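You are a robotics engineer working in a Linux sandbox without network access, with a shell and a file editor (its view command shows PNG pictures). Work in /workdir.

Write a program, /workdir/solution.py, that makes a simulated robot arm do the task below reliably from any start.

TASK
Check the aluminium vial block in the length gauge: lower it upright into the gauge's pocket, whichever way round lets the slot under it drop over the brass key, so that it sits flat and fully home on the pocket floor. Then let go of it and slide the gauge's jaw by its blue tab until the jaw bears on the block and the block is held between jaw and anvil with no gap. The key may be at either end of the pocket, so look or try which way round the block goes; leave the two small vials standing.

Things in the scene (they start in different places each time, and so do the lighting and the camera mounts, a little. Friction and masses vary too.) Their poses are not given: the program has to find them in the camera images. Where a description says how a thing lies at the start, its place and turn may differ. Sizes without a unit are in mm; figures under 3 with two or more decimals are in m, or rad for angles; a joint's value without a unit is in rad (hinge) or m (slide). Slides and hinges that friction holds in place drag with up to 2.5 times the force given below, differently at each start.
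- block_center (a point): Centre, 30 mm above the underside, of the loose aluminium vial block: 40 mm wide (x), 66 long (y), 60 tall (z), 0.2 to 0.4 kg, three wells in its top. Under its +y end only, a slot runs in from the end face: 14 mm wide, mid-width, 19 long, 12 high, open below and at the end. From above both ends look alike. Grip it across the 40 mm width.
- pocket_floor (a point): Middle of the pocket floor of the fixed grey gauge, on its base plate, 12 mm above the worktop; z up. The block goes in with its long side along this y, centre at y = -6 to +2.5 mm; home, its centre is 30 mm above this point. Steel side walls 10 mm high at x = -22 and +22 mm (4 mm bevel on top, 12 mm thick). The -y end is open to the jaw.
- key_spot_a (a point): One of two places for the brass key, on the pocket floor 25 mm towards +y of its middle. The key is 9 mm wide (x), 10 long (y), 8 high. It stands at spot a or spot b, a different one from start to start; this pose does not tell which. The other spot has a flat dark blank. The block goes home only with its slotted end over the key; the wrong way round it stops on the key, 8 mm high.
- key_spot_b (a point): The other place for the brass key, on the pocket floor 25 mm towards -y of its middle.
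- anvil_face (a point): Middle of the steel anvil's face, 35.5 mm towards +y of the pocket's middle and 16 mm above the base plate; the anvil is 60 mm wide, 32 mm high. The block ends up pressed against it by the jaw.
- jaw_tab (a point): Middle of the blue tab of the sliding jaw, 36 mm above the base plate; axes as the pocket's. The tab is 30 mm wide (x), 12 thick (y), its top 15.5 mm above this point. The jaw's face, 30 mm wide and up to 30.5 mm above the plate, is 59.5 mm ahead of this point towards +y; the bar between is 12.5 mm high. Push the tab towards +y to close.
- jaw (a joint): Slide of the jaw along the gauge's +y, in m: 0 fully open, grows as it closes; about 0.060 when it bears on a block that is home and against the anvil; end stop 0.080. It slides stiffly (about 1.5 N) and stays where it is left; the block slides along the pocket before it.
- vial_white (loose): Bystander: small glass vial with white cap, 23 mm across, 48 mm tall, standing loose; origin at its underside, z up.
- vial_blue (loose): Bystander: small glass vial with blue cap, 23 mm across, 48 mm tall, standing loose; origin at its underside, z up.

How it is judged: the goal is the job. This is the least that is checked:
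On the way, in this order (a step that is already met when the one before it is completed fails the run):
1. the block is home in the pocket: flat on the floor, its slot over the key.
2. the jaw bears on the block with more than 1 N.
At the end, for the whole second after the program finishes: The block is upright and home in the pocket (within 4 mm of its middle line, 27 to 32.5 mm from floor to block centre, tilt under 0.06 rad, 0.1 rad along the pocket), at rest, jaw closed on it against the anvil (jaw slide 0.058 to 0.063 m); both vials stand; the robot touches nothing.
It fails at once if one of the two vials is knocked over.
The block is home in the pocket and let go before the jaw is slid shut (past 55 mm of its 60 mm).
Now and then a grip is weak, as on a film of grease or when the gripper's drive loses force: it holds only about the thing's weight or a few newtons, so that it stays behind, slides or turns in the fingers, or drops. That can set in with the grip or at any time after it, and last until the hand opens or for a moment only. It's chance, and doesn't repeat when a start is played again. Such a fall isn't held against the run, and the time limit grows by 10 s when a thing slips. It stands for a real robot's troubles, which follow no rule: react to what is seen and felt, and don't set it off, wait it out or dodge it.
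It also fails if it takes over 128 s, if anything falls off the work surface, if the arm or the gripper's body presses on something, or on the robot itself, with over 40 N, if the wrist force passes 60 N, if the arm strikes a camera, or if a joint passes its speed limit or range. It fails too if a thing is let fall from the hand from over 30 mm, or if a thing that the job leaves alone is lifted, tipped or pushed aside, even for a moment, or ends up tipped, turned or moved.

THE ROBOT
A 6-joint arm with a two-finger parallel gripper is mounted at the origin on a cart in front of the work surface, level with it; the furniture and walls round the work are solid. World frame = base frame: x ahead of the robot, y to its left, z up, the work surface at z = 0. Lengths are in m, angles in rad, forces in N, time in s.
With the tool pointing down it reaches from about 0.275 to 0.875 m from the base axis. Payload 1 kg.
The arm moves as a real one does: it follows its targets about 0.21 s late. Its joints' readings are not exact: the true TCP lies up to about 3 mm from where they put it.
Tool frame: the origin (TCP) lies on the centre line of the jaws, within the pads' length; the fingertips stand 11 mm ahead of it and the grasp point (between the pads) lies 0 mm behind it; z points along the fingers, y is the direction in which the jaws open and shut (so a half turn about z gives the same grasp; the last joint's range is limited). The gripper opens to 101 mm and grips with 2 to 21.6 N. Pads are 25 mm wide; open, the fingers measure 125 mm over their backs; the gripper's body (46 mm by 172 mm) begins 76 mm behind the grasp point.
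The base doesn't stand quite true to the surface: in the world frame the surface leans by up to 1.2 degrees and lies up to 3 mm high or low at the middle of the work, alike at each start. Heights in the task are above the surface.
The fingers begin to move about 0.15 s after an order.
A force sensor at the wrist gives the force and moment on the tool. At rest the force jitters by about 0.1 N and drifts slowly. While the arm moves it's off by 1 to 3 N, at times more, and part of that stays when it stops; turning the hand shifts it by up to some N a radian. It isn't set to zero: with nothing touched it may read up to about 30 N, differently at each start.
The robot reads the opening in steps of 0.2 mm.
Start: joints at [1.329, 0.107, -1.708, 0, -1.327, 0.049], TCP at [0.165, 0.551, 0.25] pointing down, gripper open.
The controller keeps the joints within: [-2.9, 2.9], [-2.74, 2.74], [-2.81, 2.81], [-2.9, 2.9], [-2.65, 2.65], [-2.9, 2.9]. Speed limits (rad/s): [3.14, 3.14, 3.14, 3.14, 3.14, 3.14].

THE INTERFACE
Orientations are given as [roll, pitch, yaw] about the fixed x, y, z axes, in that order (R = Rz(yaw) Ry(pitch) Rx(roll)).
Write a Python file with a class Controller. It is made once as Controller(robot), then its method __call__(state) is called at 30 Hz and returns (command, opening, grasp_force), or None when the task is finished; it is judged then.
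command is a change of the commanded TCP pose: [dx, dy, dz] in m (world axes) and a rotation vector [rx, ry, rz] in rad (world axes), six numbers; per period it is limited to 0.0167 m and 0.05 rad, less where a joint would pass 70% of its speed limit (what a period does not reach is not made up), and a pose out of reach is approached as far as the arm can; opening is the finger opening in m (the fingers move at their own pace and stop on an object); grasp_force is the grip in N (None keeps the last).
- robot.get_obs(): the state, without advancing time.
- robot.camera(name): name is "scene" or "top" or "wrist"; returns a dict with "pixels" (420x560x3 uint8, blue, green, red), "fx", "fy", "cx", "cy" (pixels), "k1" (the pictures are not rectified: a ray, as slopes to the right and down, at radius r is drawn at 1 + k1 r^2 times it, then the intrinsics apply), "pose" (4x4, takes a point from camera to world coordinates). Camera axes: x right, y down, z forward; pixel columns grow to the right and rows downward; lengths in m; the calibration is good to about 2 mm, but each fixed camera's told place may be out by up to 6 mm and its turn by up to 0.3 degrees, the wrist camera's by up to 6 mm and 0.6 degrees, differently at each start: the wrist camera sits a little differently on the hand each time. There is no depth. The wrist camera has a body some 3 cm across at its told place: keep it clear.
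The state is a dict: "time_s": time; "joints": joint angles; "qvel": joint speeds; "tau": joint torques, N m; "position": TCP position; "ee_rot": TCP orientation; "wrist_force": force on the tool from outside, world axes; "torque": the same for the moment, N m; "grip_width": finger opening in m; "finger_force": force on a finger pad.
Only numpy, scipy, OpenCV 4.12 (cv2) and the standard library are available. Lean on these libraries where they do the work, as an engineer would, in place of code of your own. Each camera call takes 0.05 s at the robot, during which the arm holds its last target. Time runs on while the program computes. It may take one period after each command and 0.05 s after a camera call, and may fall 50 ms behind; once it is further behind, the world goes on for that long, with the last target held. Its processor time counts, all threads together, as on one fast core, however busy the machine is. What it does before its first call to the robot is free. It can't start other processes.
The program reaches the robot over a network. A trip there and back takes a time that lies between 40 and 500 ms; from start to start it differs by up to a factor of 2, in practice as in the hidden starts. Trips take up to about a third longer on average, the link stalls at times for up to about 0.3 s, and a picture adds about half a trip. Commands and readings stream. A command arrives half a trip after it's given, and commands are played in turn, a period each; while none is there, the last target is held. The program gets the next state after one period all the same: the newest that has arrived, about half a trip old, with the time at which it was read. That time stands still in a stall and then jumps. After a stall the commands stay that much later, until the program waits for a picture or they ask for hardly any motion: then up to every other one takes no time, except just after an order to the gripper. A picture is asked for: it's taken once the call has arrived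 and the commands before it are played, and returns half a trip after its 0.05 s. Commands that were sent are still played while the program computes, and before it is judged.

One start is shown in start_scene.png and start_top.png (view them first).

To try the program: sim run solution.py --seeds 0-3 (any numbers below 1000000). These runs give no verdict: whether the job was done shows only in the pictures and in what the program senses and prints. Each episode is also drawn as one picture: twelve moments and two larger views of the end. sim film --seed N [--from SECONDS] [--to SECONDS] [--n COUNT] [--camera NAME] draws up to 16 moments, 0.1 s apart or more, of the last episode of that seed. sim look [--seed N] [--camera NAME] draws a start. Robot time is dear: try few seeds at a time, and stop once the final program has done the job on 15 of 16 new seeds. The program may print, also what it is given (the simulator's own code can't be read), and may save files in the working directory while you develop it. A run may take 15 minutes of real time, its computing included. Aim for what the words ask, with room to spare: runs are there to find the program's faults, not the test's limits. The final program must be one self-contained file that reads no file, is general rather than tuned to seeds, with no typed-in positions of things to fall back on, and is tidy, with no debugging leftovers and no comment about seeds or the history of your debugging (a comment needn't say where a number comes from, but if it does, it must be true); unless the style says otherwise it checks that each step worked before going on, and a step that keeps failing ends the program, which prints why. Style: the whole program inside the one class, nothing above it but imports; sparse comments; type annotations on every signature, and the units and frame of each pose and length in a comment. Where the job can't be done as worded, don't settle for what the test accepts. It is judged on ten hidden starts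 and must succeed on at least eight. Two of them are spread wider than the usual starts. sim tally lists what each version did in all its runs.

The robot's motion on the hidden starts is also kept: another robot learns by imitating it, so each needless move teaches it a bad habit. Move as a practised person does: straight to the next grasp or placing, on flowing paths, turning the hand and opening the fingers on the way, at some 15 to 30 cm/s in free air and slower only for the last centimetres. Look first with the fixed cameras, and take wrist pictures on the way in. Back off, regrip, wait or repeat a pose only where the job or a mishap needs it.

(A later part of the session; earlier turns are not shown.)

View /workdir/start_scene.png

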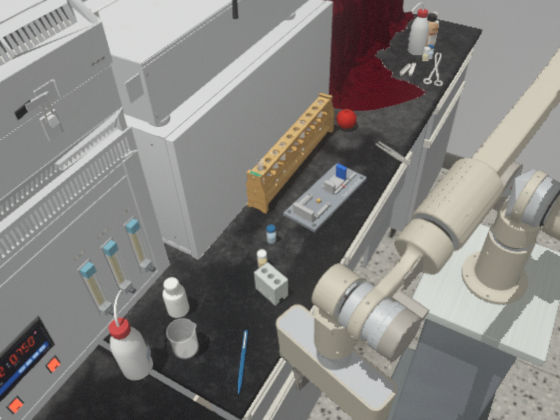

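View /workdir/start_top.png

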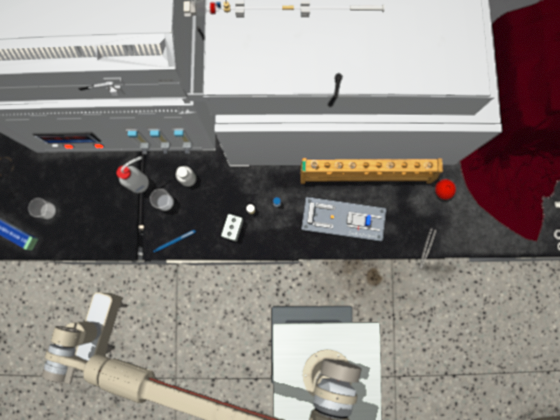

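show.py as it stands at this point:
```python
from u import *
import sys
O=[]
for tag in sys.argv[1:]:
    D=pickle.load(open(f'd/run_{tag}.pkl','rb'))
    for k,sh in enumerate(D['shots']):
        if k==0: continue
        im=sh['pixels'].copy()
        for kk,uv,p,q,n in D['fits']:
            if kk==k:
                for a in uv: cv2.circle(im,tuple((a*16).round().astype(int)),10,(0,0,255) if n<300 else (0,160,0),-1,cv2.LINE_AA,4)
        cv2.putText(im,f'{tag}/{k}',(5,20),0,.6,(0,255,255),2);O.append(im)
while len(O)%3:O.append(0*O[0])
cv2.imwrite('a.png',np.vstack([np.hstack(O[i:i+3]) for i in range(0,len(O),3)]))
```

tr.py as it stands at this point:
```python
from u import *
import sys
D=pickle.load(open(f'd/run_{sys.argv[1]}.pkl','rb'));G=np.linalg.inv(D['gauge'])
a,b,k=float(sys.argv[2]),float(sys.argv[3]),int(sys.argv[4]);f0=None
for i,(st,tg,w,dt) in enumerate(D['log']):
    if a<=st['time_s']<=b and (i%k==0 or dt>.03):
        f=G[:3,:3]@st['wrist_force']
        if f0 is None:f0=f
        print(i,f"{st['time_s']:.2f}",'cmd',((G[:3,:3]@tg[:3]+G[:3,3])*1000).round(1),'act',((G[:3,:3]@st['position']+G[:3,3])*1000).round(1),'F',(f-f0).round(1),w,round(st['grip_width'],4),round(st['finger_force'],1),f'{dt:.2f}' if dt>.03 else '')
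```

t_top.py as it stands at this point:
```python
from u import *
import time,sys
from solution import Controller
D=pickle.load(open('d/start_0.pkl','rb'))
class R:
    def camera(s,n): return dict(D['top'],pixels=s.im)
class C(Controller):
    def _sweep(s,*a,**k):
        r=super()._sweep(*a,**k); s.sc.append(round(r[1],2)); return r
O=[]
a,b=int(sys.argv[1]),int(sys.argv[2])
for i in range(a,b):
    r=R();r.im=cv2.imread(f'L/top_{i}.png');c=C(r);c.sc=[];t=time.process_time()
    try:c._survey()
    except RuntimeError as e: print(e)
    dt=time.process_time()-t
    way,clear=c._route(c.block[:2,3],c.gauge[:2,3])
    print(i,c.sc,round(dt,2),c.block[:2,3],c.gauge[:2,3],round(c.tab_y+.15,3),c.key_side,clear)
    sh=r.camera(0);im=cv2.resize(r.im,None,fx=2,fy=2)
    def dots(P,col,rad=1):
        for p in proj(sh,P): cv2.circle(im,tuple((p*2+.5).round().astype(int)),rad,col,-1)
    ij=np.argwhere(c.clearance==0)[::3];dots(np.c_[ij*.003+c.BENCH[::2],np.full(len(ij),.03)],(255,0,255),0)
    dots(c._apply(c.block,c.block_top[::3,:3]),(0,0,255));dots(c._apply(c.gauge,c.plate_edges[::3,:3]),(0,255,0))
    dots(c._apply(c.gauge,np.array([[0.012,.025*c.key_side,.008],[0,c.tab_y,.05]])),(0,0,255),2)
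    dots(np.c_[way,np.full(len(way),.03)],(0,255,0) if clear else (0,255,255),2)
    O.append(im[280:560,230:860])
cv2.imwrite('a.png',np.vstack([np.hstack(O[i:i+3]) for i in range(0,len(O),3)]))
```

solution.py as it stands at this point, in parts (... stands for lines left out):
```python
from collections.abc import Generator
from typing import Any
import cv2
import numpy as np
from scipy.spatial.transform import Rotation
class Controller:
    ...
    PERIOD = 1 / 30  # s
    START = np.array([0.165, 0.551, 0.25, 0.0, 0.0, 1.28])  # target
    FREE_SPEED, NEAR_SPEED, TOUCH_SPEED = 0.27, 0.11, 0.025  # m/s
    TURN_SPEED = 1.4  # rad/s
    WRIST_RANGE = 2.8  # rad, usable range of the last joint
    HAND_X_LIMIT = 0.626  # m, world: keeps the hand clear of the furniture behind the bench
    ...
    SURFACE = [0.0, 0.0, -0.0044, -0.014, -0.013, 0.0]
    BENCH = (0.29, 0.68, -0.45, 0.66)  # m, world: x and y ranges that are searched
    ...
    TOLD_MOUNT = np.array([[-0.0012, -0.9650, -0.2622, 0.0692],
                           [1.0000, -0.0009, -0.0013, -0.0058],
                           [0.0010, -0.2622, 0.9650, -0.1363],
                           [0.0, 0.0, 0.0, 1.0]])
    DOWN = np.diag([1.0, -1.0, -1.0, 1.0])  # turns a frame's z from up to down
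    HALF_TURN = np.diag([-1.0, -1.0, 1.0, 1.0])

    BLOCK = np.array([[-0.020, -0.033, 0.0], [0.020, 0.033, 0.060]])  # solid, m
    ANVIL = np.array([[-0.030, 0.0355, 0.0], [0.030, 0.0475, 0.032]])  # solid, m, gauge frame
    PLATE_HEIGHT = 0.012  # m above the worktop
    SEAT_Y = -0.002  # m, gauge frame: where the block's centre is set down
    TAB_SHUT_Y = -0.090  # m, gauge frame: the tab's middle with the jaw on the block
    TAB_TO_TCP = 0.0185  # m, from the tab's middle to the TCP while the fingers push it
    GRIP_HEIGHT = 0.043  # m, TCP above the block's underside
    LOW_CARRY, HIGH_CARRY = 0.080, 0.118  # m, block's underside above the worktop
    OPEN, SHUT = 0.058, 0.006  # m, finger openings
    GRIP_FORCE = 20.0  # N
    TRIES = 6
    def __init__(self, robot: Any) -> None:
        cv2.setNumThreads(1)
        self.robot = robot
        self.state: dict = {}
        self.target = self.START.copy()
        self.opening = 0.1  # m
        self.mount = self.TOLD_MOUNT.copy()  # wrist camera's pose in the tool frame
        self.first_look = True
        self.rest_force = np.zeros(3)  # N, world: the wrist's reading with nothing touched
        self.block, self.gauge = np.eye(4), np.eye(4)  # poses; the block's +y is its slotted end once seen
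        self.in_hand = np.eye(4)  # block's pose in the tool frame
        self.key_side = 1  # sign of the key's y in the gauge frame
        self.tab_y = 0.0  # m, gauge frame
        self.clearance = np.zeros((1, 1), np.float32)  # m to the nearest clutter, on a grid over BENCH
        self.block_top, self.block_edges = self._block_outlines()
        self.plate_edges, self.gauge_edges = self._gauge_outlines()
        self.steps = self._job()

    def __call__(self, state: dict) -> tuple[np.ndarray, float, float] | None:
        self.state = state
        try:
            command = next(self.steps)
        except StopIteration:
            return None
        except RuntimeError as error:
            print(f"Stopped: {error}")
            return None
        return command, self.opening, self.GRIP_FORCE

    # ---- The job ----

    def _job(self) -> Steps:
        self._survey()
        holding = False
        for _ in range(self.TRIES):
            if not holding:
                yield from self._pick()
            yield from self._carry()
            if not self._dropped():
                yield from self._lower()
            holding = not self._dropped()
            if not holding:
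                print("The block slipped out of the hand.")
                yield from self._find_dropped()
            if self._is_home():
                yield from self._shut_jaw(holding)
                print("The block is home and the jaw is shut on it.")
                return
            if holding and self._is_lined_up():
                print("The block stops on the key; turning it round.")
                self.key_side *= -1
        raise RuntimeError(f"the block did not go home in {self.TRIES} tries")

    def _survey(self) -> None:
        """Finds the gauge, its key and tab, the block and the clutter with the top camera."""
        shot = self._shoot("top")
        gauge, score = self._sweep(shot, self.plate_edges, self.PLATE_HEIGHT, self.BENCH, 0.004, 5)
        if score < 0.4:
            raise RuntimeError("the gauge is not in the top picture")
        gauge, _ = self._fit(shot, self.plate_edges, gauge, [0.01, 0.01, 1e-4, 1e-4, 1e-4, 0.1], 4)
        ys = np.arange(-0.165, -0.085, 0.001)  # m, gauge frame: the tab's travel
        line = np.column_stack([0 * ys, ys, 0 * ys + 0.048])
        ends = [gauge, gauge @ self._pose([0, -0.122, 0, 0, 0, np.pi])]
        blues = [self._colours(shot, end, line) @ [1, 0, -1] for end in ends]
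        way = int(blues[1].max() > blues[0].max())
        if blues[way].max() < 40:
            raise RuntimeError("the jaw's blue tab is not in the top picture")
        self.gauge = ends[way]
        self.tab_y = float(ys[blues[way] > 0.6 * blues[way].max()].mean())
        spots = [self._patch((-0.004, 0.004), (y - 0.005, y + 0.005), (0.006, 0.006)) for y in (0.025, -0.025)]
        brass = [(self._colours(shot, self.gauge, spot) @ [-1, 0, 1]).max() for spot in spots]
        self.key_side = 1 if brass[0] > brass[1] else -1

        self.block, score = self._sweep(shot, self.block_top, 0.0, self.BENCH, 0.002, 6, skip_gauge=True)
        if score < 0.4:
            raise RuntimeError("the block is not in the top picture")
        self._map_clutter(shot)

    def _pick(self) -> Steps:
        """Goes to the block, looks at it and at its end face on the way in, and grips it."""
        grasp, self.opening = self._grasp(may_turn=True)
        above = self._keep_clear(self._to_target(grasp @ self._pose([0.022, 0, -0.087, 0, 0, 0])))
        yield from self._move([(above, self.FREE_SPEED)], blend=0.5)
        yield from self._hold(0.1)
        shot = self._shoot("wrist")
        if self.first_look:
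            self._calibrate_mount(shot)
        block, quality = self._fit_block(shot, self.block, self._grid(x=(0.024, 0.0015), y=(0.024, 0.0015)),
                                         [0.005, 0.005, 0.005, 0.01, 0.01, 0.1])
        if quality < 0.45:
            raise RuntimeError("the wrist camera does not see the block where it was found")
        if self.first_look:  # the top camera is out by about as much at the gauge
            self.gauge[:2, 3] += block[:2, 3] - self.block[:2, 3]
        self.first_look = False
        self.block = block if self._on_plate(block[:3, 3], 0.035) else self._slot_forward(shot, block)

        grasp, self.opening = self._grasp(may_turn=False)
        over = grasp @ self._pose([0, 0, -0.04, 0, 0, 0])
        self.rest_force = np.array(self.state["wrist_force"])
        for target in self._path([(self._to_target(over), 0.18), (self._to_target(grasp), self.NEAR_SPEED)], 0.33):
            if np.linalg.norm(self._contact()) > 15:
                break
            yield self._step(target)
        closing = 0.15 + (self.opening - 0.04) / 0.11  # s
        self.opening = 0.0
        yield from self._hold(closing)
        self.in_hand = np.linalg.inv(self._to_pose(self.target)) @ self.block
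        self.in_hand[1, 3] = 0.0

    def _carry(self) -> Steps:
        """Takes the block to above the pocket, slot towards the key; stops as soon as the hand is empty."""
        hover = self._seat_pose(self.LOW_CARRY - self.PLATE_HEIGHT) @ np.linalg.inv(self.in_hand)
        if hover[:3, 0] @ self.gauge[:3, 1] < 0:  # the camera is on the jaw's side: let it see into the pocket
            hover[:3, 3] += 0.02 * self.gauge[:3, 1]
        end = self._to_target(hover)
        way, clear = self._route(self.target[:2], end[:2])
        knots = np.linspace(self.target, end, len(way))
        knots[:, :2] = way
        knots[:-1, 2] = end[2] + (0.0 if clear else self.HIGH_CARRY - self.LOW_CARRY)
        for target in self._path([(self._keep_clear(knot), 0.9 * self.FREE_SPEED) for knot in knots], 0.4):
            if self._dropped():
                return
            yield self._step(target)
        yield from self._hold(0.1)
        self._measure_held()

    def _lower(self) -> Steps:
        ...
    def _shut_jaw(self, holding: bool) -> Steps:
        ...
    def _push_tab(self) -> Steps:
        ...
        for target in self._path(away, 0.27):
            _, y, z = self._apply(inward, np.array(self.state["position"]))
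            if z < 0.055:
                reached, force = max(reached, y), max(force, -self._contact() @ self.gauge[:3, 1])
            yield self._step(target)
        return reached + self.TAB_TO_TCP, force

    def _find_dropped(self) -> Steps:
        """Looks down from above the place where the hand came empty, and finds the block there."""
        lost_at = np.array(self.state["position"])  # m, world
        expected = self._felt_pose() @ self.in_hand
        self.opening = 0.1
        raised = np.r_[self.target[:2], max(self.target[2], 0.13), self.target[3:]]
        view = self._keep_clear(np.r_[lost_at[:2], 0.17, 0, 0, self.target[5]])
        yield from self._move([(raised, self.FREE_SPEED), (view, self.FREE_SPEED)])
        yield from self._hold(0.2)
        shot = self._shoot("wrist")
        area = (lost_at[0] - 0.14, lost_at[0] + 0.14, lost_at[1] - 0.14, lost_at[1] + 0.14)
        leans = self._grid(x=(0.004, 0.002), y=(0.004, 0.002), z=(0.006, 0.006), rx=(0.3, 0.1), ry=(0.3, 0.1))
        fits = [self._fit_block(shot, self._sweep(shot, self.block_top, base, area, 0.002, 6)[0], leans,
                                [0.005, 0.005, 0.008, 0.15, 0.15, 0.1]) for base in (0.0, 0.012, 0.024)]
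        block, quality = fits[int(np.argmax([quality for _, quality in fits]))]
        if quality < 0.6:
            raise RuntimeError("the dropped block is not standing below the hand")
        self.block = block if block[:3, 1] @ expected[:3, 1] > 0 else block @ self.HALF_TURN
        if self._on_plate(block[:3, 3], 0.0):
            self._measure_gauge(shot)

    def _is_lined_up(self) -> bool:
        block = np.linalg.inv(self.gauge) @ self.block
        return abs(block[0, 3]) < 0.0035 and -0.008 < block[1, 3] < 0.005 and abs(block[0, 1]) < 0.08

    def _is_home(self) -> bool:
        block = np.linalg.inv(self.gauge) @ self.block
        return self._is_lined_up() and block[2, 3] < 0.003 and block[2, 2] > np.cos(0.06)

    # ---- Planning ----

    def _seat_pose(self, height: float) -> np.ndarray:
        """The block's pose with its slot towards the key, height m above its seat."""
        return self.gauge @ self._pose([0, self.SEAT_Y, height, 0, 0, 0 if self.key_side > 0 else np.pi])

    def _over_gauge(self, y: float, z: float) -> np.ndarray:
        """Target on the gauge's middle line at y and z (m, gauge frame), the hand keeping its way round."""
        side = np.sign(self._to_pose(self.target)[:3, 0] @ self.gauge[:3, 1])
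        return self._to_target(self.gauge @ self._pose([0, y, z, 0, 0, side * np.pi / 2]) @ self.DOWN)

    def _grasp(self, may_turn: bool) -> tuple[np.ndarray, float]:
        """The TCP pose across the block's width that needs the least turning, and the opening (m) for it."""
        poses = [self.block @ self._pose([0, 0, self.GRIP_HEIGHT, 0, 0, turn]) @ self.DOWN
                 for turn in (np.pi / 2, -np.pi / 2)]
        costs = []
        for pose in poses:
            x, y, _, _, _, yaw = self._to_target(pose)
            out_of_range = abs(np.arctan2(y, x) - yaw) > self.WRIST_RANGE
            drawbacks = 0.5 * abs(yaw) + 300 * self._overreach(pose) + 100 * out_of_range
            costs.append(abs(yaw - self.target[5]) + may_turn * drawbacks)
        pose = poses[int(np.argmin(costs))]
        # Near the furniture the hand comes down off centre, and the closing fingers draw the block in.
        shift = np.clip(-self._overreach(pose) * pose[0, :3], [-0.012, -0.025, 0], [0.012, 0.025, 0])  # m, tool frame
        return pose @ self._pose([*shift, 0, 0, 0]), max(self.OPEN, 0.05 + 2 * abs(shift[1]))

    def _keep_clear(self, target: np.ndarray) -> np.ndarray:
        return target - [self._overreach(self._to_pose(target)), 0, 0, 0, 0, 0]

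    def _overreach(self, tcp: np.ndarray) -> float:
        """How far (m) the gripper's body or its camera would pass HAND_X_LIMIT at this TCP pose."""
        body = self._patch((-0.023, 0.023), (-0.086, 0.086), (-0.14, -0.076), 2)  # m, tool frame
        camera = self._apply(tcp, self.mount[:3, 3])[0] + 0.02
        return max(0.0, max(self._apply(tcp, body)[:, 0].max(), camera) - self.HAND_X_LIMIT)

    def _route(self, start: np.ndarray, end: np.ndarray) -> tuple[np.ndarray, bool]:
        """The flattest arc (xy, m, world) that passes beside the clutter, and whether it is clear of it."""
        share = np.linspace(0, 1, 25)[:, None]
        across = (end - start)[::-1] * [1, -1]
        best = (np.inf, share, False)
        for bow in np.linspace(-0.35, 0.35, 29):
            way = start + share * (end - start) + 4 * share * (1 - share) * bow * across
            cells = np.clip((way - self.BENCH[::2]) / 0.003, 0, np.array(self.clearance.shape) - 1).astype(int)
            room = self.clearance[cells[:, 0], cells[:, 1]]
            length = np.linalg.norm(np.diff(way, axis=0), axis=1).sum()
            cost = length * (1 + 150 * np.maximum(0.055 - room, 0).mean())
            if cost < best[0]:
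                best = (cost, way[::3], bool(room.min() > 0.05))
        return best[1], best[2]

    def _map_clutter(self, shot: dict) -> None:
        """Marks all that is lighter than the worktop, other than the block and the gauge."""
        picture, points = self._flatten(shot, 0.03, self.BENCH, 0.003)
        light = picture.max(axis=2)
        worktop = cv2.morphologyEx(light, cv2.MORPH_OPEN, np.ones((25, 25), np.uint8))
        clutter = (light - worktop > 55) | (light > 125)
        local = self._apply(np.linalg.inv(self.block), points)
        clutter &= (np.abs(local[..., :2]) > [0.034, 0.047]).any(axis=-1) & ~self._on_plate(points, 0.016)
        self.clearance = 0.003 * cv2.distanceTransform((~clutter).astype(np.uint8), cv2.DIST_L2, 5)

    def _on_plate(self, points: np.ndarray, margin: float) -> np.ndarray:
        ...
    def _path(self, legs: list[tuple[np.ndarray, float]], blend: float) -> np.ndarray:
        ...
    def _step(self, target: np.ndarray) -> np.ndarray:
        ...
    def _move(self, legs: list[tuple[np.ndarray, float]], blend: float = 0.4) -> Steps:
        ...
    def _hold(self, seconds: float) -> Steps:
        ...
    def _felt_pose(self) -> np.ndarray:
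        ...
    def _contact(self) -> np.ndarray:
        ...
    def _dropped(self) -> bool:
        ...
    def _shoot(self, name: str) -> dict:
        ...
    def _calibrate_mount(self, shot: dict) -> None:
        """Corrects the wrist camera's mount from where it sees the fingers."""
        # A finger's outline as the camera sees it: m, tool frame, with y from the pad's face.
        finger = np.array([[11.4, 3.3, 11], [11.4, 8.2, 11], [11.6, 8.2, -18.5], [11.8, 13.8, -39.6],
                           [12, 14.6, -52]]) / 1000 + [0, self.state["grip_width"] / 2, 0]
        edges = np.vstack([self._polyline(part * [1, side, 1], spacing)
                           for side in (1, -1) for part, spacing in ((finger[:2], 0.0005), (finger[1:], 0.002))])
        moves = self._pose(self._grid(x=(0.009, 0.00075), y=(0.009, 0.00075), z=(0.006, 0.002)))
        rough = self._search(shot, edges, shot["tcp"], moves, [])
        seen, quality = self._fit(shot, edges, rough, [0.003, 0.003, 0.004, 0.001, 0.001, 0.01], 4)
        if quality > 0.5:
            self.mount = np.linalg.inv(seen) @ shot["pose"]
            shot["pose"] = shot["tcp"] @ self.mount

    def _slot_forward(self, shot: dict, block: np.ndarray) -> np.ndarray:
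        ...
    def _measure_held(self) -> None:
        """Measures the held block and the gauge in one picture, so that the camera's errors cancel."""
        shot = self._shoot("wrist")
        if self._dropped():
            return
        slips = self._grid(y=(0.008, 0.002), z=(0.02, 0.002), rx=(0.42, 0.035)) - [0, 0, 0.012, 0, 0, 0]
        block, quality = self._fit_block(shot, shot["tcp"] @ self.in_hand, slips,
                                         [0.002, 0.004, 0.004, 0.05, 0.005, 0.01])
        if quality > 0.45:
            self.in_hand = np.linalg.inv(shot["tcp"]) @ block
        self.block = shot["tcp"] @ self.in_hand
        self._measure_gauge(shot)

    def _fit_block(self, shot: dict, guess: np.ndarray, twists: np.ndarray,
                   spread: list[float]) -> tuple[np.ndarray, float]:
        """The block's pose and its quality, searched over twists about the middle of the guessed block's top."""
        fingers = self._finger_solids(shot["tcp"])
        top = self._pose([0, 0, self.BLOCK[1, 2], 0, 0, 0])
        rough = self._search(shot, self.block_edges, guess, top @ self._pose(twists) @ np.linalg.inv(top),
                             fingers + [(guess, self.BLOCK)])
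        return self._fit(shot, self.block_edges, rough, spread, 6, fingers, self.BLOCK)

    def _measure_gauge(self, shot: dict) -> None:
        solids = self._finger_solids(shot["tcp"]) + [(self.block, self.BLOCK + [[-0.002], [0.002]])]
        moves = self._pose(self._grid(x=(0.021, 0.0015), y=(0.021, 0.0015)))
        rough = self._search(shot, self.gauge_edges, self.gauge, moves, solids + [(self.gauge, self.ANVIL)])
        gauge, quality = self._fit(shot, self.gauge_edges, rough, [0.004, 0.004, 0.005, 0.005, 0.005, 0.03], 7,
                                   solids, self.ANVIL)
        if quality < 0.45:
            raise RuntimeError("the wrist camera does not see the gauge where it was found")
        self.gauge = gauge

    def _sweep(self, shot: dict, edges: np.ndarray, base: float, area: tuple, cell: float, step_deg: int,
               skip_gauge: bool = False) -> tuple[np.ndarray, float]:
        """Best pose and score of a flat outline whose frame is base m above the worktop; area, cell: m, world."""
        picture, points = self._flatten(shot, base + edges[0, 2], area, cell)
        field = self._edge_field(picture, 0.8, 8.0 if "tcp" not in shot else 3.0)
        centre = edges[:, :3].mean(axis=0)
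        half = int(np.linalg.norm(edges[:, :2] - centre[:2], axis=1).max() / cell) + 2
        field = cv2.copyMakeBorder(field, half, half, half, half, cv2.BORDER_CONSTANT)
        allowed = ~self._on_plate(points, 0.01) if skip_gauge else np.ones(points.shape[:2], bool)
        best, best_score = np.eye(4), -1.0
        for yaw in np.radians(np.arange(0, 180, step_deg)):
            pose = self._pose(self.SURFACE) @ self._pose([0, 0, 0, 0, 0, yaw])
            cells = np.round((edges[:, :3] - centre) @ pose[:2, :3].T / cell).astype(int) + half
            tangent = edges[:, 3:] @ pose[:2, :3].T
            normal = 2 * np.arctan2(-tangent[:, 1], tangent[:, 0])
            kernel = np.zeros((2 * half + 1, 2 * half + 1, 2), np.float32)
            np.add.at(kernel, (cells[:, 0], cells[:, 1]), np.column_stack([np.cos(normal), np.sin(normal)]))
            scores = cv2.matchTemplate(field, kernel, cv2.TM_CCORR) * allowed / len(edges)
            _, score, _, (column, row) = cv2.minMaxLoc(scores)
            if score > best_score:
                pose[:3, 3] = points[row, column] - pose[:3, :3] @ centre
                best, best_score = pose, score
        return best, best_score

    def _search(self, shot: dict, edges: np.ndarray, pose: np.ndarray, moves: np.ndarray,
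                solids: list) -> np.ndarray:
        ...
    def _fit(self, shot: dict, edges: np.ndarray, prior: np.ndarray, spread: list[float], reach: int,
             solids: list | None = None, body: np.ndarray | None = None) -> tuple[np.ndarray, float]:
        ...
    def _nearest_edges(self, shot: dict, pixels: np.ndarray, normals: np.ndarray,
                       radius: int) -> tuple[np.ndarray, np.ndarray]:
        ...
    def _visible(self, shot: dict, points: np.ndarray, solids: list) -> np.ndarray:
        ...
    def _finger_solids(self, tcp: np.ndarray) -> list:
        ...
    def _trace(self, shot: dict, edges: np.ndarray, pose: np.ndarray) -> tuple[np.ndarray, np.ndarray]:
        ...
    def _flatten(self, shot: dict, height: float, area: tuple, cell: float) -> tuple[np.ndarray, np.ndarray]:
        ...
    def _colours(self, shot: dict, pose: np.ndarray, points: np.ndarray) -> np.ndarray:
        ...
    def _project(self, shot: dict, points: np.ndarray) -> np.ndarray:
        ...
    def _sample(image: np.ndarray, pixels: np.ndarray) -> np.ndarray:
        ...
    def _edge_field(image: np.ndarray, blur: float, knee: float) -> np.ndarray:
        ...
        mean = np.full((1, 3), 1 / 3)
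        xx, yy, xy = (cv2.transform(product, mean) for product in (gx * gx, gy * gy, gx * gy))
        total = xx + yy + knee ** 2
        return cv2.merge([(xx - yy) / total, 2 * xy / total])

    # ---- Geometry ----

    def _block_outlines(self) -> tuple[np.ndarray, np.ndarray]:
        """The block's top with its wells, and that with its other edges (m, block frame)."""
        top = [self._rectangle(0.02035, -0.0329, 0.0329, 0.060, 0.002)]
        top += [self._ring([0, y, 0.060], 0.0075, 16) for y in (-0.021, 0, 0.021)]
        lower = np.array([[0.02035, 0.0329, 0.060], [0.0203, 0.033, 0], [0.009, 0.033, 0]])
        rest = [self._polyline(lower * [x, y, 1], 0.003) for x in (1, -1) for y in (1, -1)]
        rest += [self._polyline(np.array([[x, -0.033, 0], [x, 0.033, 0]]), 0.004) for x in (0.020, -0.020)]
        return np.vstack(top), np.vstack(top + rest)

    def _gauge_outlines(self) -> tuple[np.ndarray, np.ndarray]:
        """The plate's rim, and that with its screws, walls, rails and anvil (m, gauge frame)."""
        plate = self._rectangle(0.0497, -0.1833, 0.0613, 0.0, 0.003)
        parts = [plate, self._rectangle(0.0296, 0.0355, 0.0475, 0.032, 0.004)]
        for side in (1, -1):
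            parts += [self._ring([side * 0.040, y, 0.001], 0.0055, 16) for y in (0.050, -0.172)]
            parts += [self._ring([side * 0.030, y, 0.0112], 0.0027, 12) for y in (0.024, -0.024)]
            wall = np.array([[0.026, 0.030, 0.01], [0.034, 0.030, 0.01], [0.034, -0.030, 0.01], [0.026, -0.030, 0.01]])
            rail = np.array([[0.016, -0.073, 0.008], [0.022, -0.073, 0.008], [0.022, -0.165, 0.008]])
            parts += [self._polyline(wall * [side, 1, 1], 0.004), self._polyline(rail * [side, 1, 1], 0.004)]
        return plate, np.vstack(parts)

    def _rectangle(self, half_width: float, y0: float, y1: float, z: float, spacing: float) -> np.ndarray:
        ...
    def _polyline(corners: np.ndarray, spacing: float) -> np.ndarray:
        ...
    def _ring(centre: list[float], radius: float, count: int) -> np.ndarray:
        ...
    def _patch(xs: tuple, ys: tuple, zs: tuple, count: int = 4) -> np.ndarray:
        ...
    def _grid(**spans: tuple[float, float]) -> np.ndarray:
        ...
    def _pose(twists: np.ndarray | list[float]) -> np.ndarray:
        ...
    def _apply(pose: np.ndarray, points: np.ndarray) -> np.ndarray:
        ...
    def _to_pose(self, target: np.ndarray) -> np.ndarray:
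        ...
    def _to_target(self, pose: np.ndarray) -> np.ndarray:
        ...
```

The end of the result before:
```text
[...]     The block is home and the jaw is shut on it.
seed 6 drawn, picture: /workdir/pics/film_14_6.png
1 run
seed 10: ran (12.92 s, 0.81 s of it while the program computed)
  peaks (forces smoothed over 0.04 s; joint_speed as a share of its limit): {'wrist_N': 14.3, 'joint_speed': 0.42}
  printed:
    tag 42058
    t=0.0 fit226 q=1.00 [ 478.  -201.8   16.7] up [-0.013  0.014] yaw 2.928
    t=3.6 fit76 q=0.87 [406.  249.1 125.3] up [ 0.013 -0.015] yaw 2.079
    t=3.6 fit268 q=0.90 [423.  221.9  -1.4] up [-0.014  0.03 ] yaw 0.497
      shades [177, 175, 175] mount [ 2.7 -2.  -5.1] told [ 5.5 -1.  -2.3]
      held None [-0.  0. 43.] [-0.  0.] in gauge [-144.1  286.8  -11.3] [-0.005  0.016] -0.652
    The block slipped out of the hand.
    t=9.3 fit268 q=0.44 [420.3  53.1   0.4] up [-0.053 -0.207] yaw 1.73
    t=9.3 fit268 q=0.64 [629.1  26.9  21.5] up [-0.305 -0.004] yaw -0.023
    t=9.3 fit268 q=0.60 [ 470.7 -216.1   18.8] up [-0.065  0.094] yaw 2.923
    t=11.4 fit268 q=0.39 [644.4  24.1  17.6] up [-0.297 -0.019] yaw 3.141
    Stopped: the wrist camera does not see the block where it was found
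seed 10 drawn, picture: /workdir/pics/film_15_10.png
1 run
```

```bash
cd /workdir; python3 show.py 42058 7261; python3 tr.py 42058 6 9.5 3|cut -c1-130
```

View /workdir/a.png

View /workdir/pics/film_15_10.png

```text
135 6.03 cmd [-74.5 148.3 113.8] act [-144.5  285.4   66.6] F [0. 0. 0.] 0.0 0.0398 20.0 
138 6.14 cmd [-63.7 126.6 113.4] act [-141.3  281.5   87.8] F [-0.5 -2.4 -1.3] 0.0 0.0398 20.0 
141 6.21 cmd [-52.9 104.8 113. ] act [-138.3  276.2   97.6] F [-1.1 -2.2 -0.8] 0.0 0.0398 20.0 
144 6.35 cmd [-42.1  83.  112.6] act [-128.   257.3  110.7] F [ 0.6 -1.1 -1.4] 0.0 0.0398 20.0 
147 6.44 cmd [-31.3  61.3 112.2] act [-118.8  240.6  114.2] F [-0.8 -2.9  1.5] 0.0 0.0398 20.0 
150 6.56 cmd [-20.6  39.5 111.8] act [-107.4  215.9  114.6] F [-1.3 -2.1 -0.9] 0.0 0.04 2.0 
153 6.65 cmd [-11.4  21.  111.4] act [-97.8 196.2 114.4] F [ 0.2 -1.2 -1.9] 0.0 0.04 2.0 
156 6.72 cmd [ -4.9   7.9 111.2] act [-90.7 181.7 114.6] F [ 0.6 -1.7  3.5] 0.0 0.0406 0.0 
159 6.85 cmd [ -1.1   0.2 111. ] act [-75.3 153.1 115.6] F [-0.7 -1.2  4.1] 0.0 0.0415 0.0 
162 6.94 cmd [  0.  -2. 111.] act [-66.1 132.9 114.8] F [-0.1 -1.9  4. ] 0.0 0.041 0.0 
165 7.06 cmd [  0.  -2. 111.] act [-53.2 107.6 114.7] F [ 2.6 -1.   1.8] 0.0 0.0282 0.0 
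168 7.94 cmd [  0.   -2.  112.1] act [ -0.4  -1.4 110.7] F [-0.5 -0.8  2.8] 0.1 0.0004 0.0 
171 8.05 cmd [  0.   -2.  118.9] act [ -0.3  -1.6 110.6] F [-0.5 -0.8  2.5] 0.1 0.0004 0.0 
174 8.15 cmd [  0.1  -1.9 129.8] act [ -0.2  -1.8 110.6] F [-0.6 -0.3  2.5] 0.1 0.0004 0.0 
177 8.26 cmd [  0.1  -1.8 140.7] act [ -0.2  -1.9 110.5] F [-0.5 -0.5  2.8] 0.1 0.0004 0.0 
180 8.35 cmd [  0.1  -1.8 150.5] act [ -0.1  -2.  110.5] F [-0.4 -0.7  2.9] 0.1 0.0004 0.0 
183 8.43 cmd [  0.1  -1.7 154.7] act [ -0.1  -2.1 110.6] F [-0.2 -0.4  2.9] 0.1 0.0015 0.0 
186 8.54 cmd [  0.1  -1.7 154.7] act [ -1.   -2.2 111.9] F [-0.5 -1.   1.4] 0.1 0.0137 0.0 
189 8.62 cmd [  0.1  -1.7 154.7] act [ -1.3  -2.2 116.2] F [-1.2 -0.8  3.1] 0.1 0.0241 0.0 
190 8.65 cmd [  0.3  -1.2 154.5] act [ -0.9  -2.1 119.2] F [-1.  -1.   3.2] 0.1 0.0288 0.0 0.34
```

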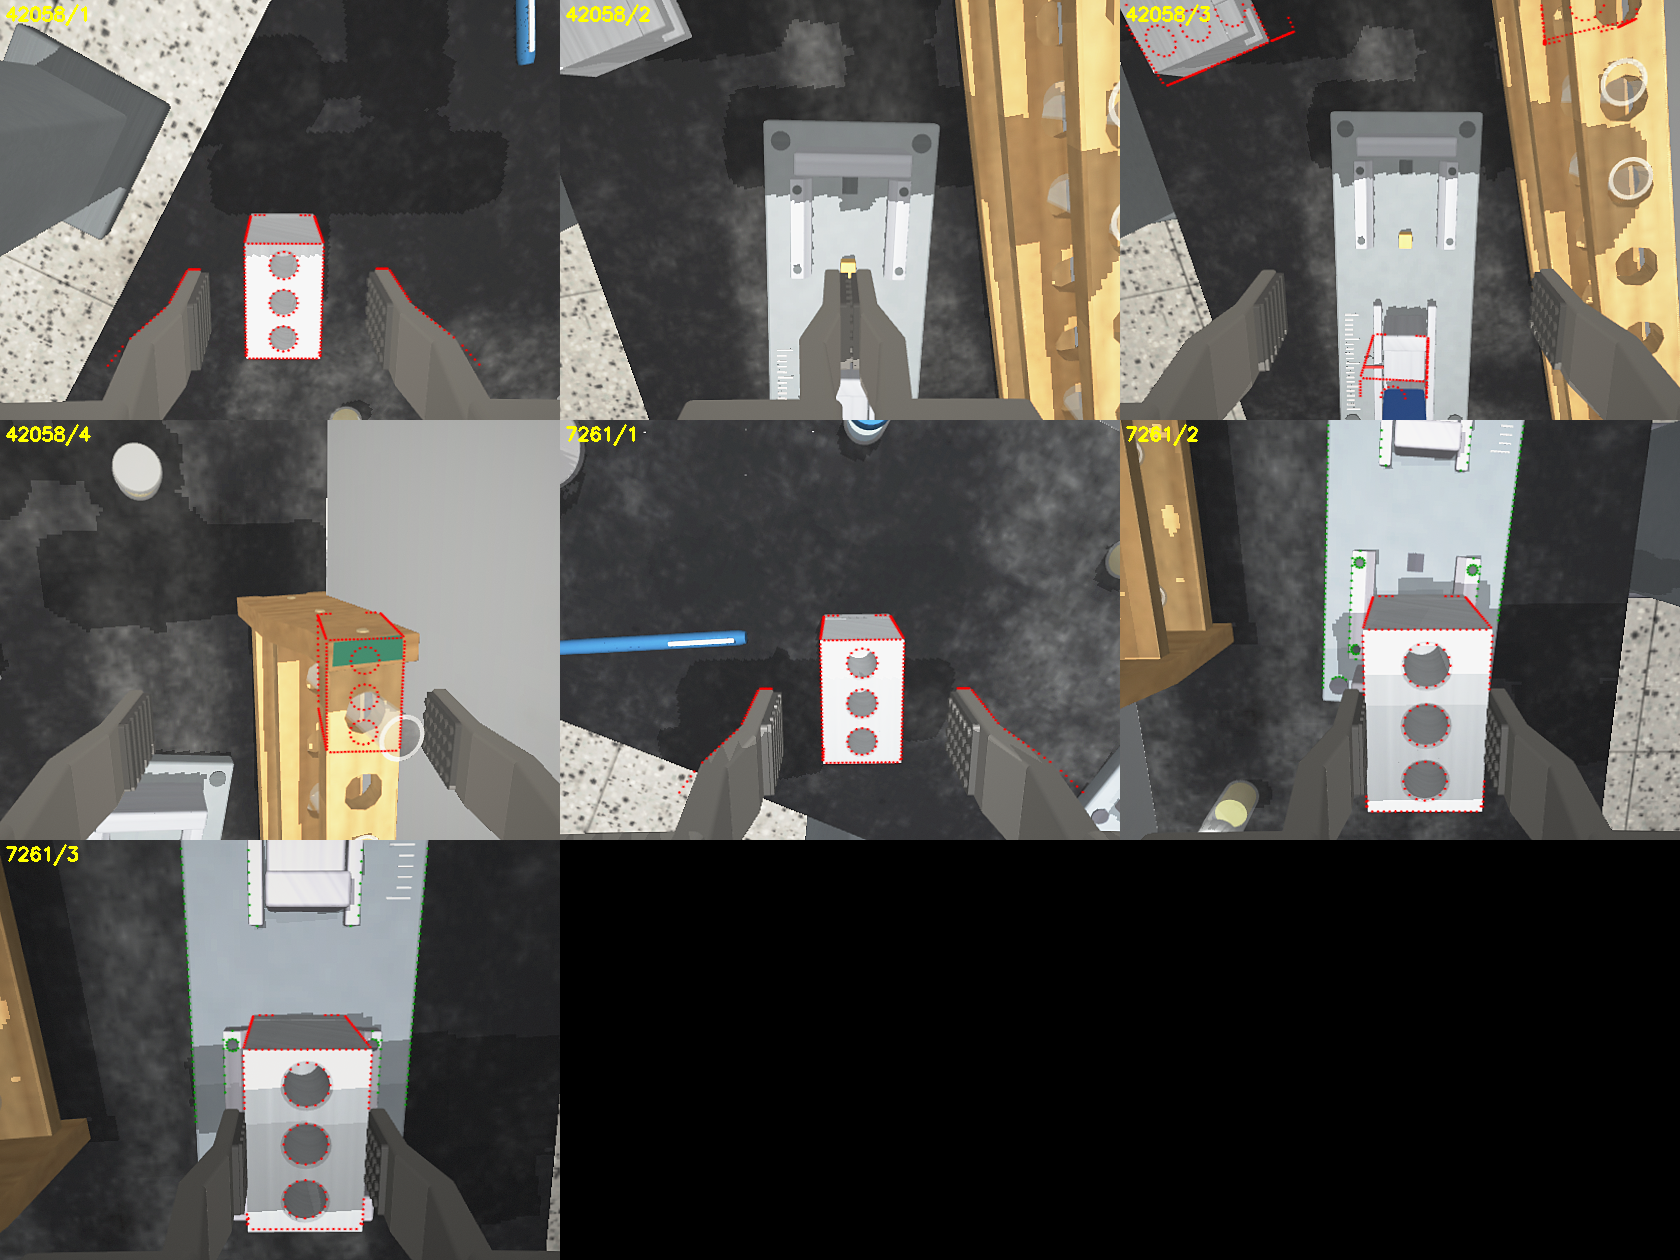

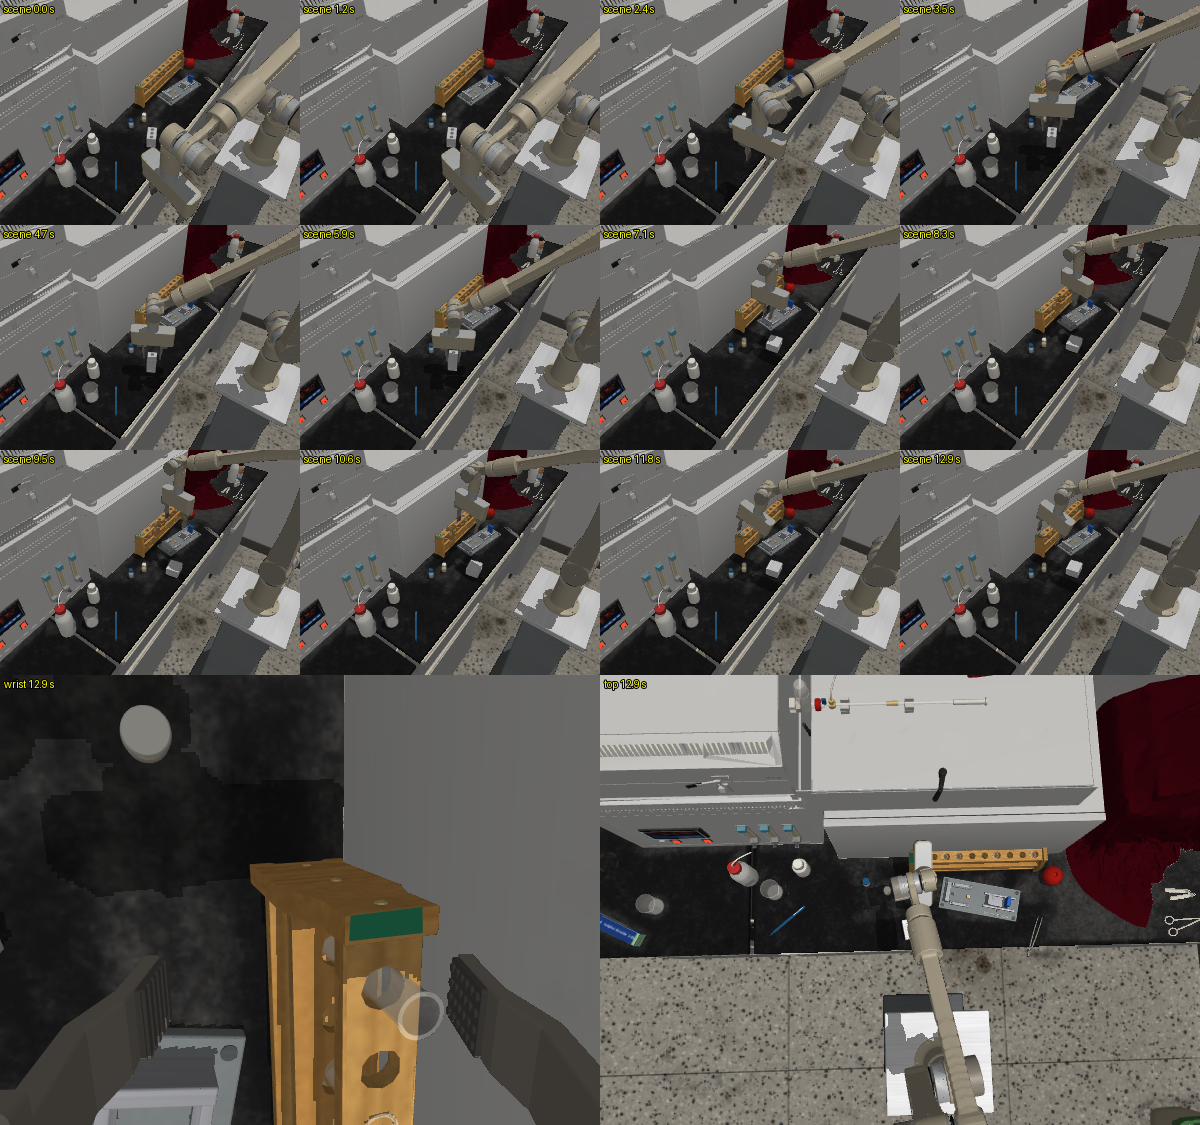

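```bash
cd /workdir; cat > ed.py <<'E'
s=open('solution.py').read()
def between(a,b,new):
    global s
    i=s.index(a);j=s.index(b,i);s=s[:i]+new+s[j:]
def rep(a,b):
    global s
    assert s.count(a)==1,(a,s.count(a));s=s.replace(a,b)
rep('''    BLOCK = np.array([[-0.020, -0.033, 0.0], [0.020, 0.033, 0.060]])  # solid, m
''','''    # Solids of the block, m: upright, and toppled with its top facing along x.
    BLOCK = np.array([[-0.02035, -0.033, 0.0], [0.02035, 0.033, 0.060]])
    ON_SIDE = np.array([[-0.030, -0.033, 0.0], [0.030, 0.033, 0.0407]])
    ON_END = np.array([[-0.030, -0.02035, 0.0], [0.030, 0.02035, 0.066]])
''')
rep('''        self.block_top, self.block_edges = self._block_outlines()
''','''        self.last_seen = np.zeros(3)  # m, world: where the block was last seen or felt
        self.wells = np.vstack([self._ring([0, y, 0.060], 0.0075, 16) for y in (-0.021, 0, 0.021)])  # block frame
''')
rep('''        self.state = state
        try:''','''        self.state = state
        if self.opening == 0 and not self._dropped():
            self.last_seen = np.array(state["position"])
        try:''')
between("    def _job(","    def _survey(",'''    def _job(self) -> Steps:
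        self._survey()
        holding = False
        for _ in range(self.TRIES):
            picked = holding or (yield from self._pick())
            if picked:
                yield from self._carry()
                if not self._dropped():
                    yield from self._lower()
                holding = not self._dropped()
            if not holding:
                print("The block slipped out of the hand." if picked else "The block is not where it was.")
                stayed_behind = picked and np.linalg.norm(self.last_seen[:2] - self.picked_at[:2]) < 0.015
                if stayed_behind:
                    continue
                yield from self._find_dropped()
            if self._is_home():
                yield from self._shut_jaw(holding)
                print("The block is home and the jaw is shut on it.")
                return
            if holding and self._apply(np.linalg.inv(self.gauge), self.block[:3, 3])[2] > 0.0035:
                print("The block stops above the floor; trying it the other way round.")
                self.key_side *= -1
        raise RuntimeError(f"the block did not go home in {self.TRIES} tries")

''')
rep('''        self.last_seen = np.zeros(3)''','''        self.picked_at = np.zeros(3)  # m, world
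        self.last_seen = np.zeros(3)''')
rep('''        self.block, score = self._sweep(shot, self.block_top, 0.0,''','''        self.block, score = self._sweep(shot, self._box_top(self.BLOCK), 0.0,''')
between("    def _pick(","        if self.first_look:  # the top",'''    def _pick(self) -> Steps:
        """Goes to the block, looks at it and its end face on the way in, and grips it. False if it isn't there."""
        self.last_seen = self.block[:3, 3].copy()
        grasp, self.opening = self._grasp(may_turn=True)
        above = self._keep_clear(self._to_target(grasp @ self._pose([0.022, 0, -0.087, 0, 0, 0])))
        yield from self._move([(above, self.FREE_SPEED)], blend=0.5)
        yield from self._hold(0.1)
        shot = self._shoot("wrist")
        if self.first_look:
            self._calibrate_mount(shot)
        block, quality = self._fit_box(shot, self.BLOCK, self.block, self._grid(x=(0.024, 0.0015), y=(0.024, 0.0015)),
                                       [0.005, 0.005, 0.005, 0.01, 0.01, 0.1])
        if quality < 0.6:
            return False
''')
between("        over = grasp @ self._pose([0, 0, -0.04","    def _carry(",'''        yield from self._grip(grasp, 0.04)
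        self.picked_at = self.target[:3].copy()
        self.in_hand = np.linalg.inv(self._to_pose(self.target)) @ self.block
        self.in_hand[1, 3] = 0.0
        return True

    def _grip(self, grasp: np.ndarray, width: float) -> Steps:
        """Comes in along the fingers to a TCP pose, stopping short if it bumps, and closes on width m."""
        over = grasp @ self._pose([0, 0, -0.04, 0, 0, 0])
        self.rest_force = np.array(self.state["wrist_force"])
        for target in self._path([(self._to_target(over), 0.18), (self._to_target(grasp), self.NEAR_SPEED)], 0.33):
            if np.linalg.norm(self._contact()) > 15:
                break
            yield self._step(target)
        closing = 0.15 + (self.opening - width) / 0.11  # s
        self.opening = 0.0
        yield from self._hold(closing)

''')
between("    def _find_dropped(","    # ---- Planning",'''    def _find_dropped(self) -> Steps:
        """Looks down on the place where the block was lost, and stands it up if it has toppled."""
        onward = self.gauge[:2, 3] - self.last_seen[:2]
        x, y = self.last_seen[:2] + onward * min(1.0, 0.04 / np.linalg.norm(onward))  # m, world
        expected = self._to_pose(self.target) @ self.in_hand
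        self.opening = 0.1
        raised = np.r_[self.target[:2], max(self.target[2], 0.13), self.target[3:]]
        view = self._keep_clear(np.r_[x, y, 0.22, 0, 0, self.target[5]])
        yield from self._move([(raised, self.FREE_SPEED), (view, self.FREE_SPEED)], blend=0.27)
        yield from self._hold(0.2)
        shot = self._shoot("wrist")
        area = (max(x - 0.14, self.BENCH[0]), min(x + 0.14, self.HAND_X_LIMIT), y - 0.16, y + 0.16)
        best, pose, solid = 0.0, self.block, self.BLOCK
        for shape in (self.BLOCK, self.ON_SIDE, self.ON_END):
            for base in (0.0, self.PLATE_HEIGHT):
                guess, _ = self._sweep(shot, self._box_top(shape), base, area, 0.002, 6)
                leans = self._grid(x=(0.004, 0.002), y=(0.004, 0.002), z=(0.006, 0.006), rx=(0.4, 0.1), ry=(0.4, 0.1))
                fitted, quality = self._fit_box(shot, shape, guess, leans, [0.005, 0.005, 0.008, 0.1, 0.1, 0.1])
                if quality > best and self._visible(shot, self._apply(fitted, self._patch(*shape.T)), []).all():
                    best, pose, solid = quality, fitted, shape
        if best < 0.65:
            raise RuntimeError("the dropped block is not to be seen below the hand")
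        if solid is not self.BLOCK:
            print("The block has toppled; standing it up.")
            yield from self._stand_up(pose, solid)
            return
        self.block = pose if pose[:3, 1] @ expected[:3, 1] > 0 else pose @ self.HALF_TURN
        if self._on_plate(pose[:3, 3], 0.0):
            self._measure_gauge(shot)

    def _stand_up(self, lying: np.ndarray, solid: np.ndarray) -> Steps:
        """Grips the toppled block (a pose and its solid) aslant, rolls it upright and puts it down in the clear."""
        width, middle = 2 * solid[1, 1], solid[1, 2] / 2  # m
        if lying[0, 0] < 0:  # the camera goes on the side that suits the last joint
            lying = lying @ self.HALF_TURN
        self.opening = width + 0.018
        look = lying @ self._pose([0.035, 0, 0.14, 0, 0, 0]) @ self.DOWN
        yield from self._move([(self._keep_clear(self._to_target(look)), self.FREE_SPEED)])
        yield from self._hold(0.2)
        shot = self._shoot("wrist")
        lying, quality = self._fit_box(shot, solid, lying, self._grid(x=(0.009, 0.0015), y=(0.009, 0.0015)),
                                       [0.004, 0.004, 0.004, 0.05, 0.05, 0.05])
        if quality < 0.55:
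            raise RuntimeError("the toppled block is not to be seen from close by")
        quarter = 0 if solid is self.ON_SIDE else np.pi / 2
        tipped = self._pose([-0.03, 0, middle, 0, np.pi / 2, 0]) @ self._pose([0, 0, 0, 0, 0, quarter])
        _, wells_seen = self._fit(shot, self.wells, lying @ tipped, [0.0005] * 3 + [0.002] * 3, 2)
        side = 1 if wells_seen > 0.55 else -1  # sign of the x at which the block's top lies
        block = lying @ tipped if side > 0 else lying @ self.HALF_TURN @ tipped
        grasp = lying @ self._pose([side * 0.006, 0, solid[1, 2] - 0.014, 0, side * np.pi / 4, 0]) @ self.DOWN
        yield from self._move([(self._to_target(grasp @ self._pose([0, 0, -0.08, 0, 0, 0])), 0.12)])
        yield from self._hold(0.5)
        yield from self._grip(grasp, width)

        facing = np.arctan2(lying[1, 0], lying[0, 0]) + (side < 0) * np.pi + quarter
        self.block = self._pose(self.SURFACE) @ self._pose([*self._free_spot(lying[:2, 3]), 0, 0, 0, facing])
        down = self.block @ np.linalg.inv(block) @ grasp
        lift = [0, 0, 0.06, 0, 0, 0]
        legs = [(self.target + lift, 0.15), (self._to_target(down) + lift, 0.1), (self._to_target(down), 0.07)]
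        yield from self._move(legs)
        yield from self._hold(0.3)
        self.opening = width + 0.018
        yield from self._hold(0.4)
        clear = self._to_target(down @ self._pose([0, 0, -0.06, 0, 0, 0]))
        yield from self._move([(clear, 0.15), (clear + lift, 0.15)])

    def _is_home(self) -> bool:
        block = np.linalg.inv(self.gauge) @ self.block
        x, y, z = block[:3, 3]  # m, gauge frame
        square = abs(block[0, 1]) < 0.08 and block[2, 2] > np.cos(0.06)
        return square and abs(x) < 0.0035 and -0.008 < y < 0.005 and z < 0.003

''')
rep('''    def _map_clutter(''','''    def _free_spot(self, near: np.ndarray) -> np.ndarray:
        """The nearest xy (m, world) with room round it to put the block down."""
        spots = np.argwhere(self.clearance > 0.06) * 0.003 + self.BENCH[::2]
        spots = spots[~self._on_plate(np.column_stack([spots, np.zeros(len(spots))]), 0.06) & (spots[:, 0] < 0.52)]
        return spots[np.argmin(np.linalg.norm(spots - near, axis=1))]

    def _map_clutter(''')
rep('''self._fit_block(shot, shot["tcp"] @ self.in_hand, slips,
                                         [''','''self._fit_box(shot, self.BLOCK, shot["tcp"] @ self.in_hand, slips,
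                                       [''')
rep("        if quality > 0.45:\n            self.in_hand","        if quality > 0.5:\n            self.in_hand")
between("    def _fit_block(","    def _measure_gauge(",'''    def _fit_box(self, shot: dict, solid: np.ndarray, guess: np.ndarray, twists: np.ndarray,
                 spread: list[float]) -> tuple[np.ndarray, float]:
        """Pose and quality of one of the block's solids, searched over twists about the middle of its upper face."""
        edges, fingers = self._box_edges(solid), self._finger_solids(shot["tcp"])
        top = self._pose([0, 0, solid[1, 2], 0, 0, 0])
        moves = top @ self._pose(twists) @ np.linalg.inv(top)
        rough = self._search(shot, edges, guess, moves, fingers + [(guess, solid)])
        return self._fit(shot, edges, rough, spread, 6, fingers, solid)

''')
between("    def _block_outlines(","    def _gauge_outlines(",'''    def _box_top(self, solid: np.ndarray) -> np.ndarray:
        """Outline of the upper face of one of the block's solids."""
        x, y, z = solid[1]
        rim = self._rectangle(x, -y, y, z, 0.002)
        return np.vstack([rim, self.wells]) if solid is self.BLOCK else rim

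    def _box_edges(self, solid: np.ndarray) -> np.ndarray:
        """Outline of one of the block's solids, leaving a gap where the slot may be."""
        x, y, z = solid[1]
        corner = np.array([[x, y, z], [x, y, 0], [0.009, y, 0]])
        parts = [self._polyline(corner * [i, j, 1], 0.003) for i in (1, -1) for j in (1, -1)]
        parts += [self._polyline(np.array([[i * x, -y, 0], [i * x, y, 0]]), 0.004) for i in (1, -1)]
        return np.vstack([self._box_top(solid), *parts])

''')
rep('''        centre = edges[:, :3].mean(axis=0)
''','''        field *= self._visible(shot, points.reshape(-1, 3), []).reshape(*points.shape[:2], 1)
        centre = edges[:, :3].mean(axis=0)
''')
open('solution.py','w').write(s)
E
python3 ed.py; sed -i 's/c.block_top\[::3,:3\]/c._box_top(c.BLOCK)[::3,:3]/' t_top.py; python3 t_top.py 0 36 | awk '{printf "%s %s %s %s | ",$1,$2,$3,$4}'; echo
for t in mid:10 wrong:3; do cat solution.py wrap.py f_${t%:*}.py > fault.py; sim run fault.py --seeds ${t#*:}; done
```

```text
0 [0.87, 0.8] 0.67 | 1 [0.91, 0.75] 0.64 | 2 [0.9, 0.83] 0.66 | 3 [0.88, 0.71] 0.65 | 4 [0.93, 0.71] 0.64 | 5 [0.88, 0.66] 0.64 | 6 [0.91, 0.75] 0.64 | 7 [0.93, 0.62] 0.65 | 8 [0.93, 0.66] 0.64 | 9 [0.87, 0.83] 0.64 | 10 [0.88, 0.68] 0.64 | 11 [0.8, 0.82] 0.65 | 12 [0.92, 0.69] 0.66 | 13 [0.88, 0.71] 0.66 | 14 [0.87, 0.77] 0.66 | 15 [0.92, 0.69] 0.67 | 16 [0.92, 0.81] 0.65 | 17 [0.91, 0.85] 0.67 | 18 [0.92, 0.79] 0.63 | 19 [0.92, 0.71] 0.64 | 20 [0.85, 0.83] 0.65 | 21 [0.91, 0.78] 0.65 | 22 [0.92, 0.7] 0.65 | 23 [0.89, 0.81] 0.66 | 24 [0.92, 0.78] 0.65 | 25 [0.84, 0.83] 0.65 | 26 [0.89, 0.67] 0.64 | 27 [0.89, 0.79] 0.63 | 28 [0.93, 0.83] 0.64 | 29 [0.91, 0.69] 0.64 | 30 [0.88, 0.82] 0.65 | 31 [0.9, 0.82] 0.65 | 32 [0.91, 0.68] 0.63 | 33 [0.93, 0.81] 0.64 | 34 [0.91, 0.72] 0.64 | 35 [0.9, 0.79] 0.64 | 
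seed 10: stopped at 17.52 s: the arm or the gripper's body pressed on something with over 40 N (arm wrist2 on gas_box_c0) (17.52 s, 1.21 s of it while the program computed)
  peaks (forces smoothed over 0.04 s; joint_speed as a share of its limit): {'wrist_N': 7.87, 'joint_speed': 0.7}
  printed:
    tag 42058
    t=0.0 fit226 q=1.00 [ 478.  -201.8   16.7] up [-0.013  0.014] yaw 2.928
    t=3.5 fit76 q=0.87 [405.6 248.8 124.6] up [ 0.011 -0.016] yaw 2.079
    t=3.5 fit268 q=0.91 [423.  222.   -1.6] up [-0.013  0.026] yaw 0.497
      shades [179, 177, 179] mount [ 2.7 -2.1 -5.1] told [ 5.6 -1.  -2.2]
      held None [ 0.  0. 43.] [-0.  0.] in gauge [-144.1  286.8  -11.6] [-0.002  0.012] -0.652
    The block slipped out of the hand.
    t=9.5 fit268 q=0.48 [412.8  64.4  -6.5] up [-0.372 -0.071] yaw 0.057
    t=9.5 fit268 q=0.47 [412.9  64.3  -6.5] up [-0.372 -0.069] yaw 0.058
    t=9.5 fit228 q=0.99 [402.1  61.3   2.1] up [-0.     0.006] yaw 0.09
    t=9.5 fit228 q=0.99 [402.1  61.3   2.1] up [-0.     0.006] yaw 0.09
    t=9.5 fit222 q=0.68 [394.2  52.8  12.2] up [0.18  0.156] yaw 1.703
    t=9.5 fit222 q=0.62 [416.5  65.   30.1] up [-0.07  -0.052] yaw 1.65
    The block has toppled; standing it up.
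    t=12.4 fit228 q=0.98 [402.3  61.5   0.7] up [-0.006  0.005] yaw 0.091
    t=12.4 fit48 q=0.17 [372.3  58.3  21.1] up [0.996 0.091] yaw -0.687
seed 10 drawn, picture: /workdir/pics/film_16_10.png
1 run
seed 3: ran (21.12 s, 0.78 s of it while the program computed)
  peaks (forces smoothed over 0.04 s; joint_speed as a share of its limit): {'wrist_N': 16.97, 'joint_speed': 0.44}
  printed:
    tag 32649
    t=0.0 fit226 q=1.00 [469.6  18.6  13.5] up [-0.013  0.014] yaw 0.05
    t=3.3 fit76 q=0.86 [432.5 352.  127.5] up [ 0.008 -0.016] yaw -0.079
    t=3.3 fit268 q=0.87 [417.2 356.3  -4.2] up [-0.003  0.007] yaw 1.474
      shades [152, 151, 151] mount [-1.2  0.2  1.1] told [-4.9 -0.9 -0.3]
    t=7.3 fit268 q=0.93 [466.   50.7  82.4] up [-0.015  0.017] yaw 0.089
    t=7.3 fit448 q=0.98 [469.4  25.2  13.8] up [-0.017  0.008] yaw 0.036
      held None [ 0.3  0.2 43.3] [-0.004 -0.002] in gauge [-1.4 24.9 68.9] [0.002 0.009] 0.052
    t=9.5 fit268 q=0.75 [474.3  22.2  20.8] up [-0.04   0.028] yaw 0.035
    t=9.5 fit448 q=0.98 [469.5  25.1  13.8] up [-0.017  0.007] yaw 0.036
      held None [ 1.5 -0.9 43. ] [-0.024  0.016] in gauge [ 4.8 -3.2  6.9] [-0.022  0.022] -0.001
    The block stops above the floor; trying it the other way round.
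    t=13.2 fit268 q=0.93 [469.   22.1  80.6] up [-0.032  0.02 ] yaw 3.12
    t=13.2 fit448 q=0.92 [468.5  23.9  13.4] up [-0.006  0.002] yaw 0.036
      held None [ 0.4 -0.  43.4] [-0.009  0.002] in gauge [ 0.9 -1.9 67.1] [-0.025  0.018] 0.058
    t=15.4 fit268 q=0.86 [469.   21.6  12.7] up [-0.009  0.004] yaw -3.105
    t=15.4 fit448 q=0.97 [469.   23.8  13.6] up [-0.006  0.009] yaw 0.037
      held None [ 0.3  0.1 43.5] [-0.007  0.   ] in gauge [-0.1 -2.2 -0.9] [-0.003 -0.005] -0.0
      push -0.136 [-0.089  17.4087]
    The block is home and the jaw is shut on it.
seed 3 drawn, picture: /workdir/pics/film_17_3.png
1 run
```

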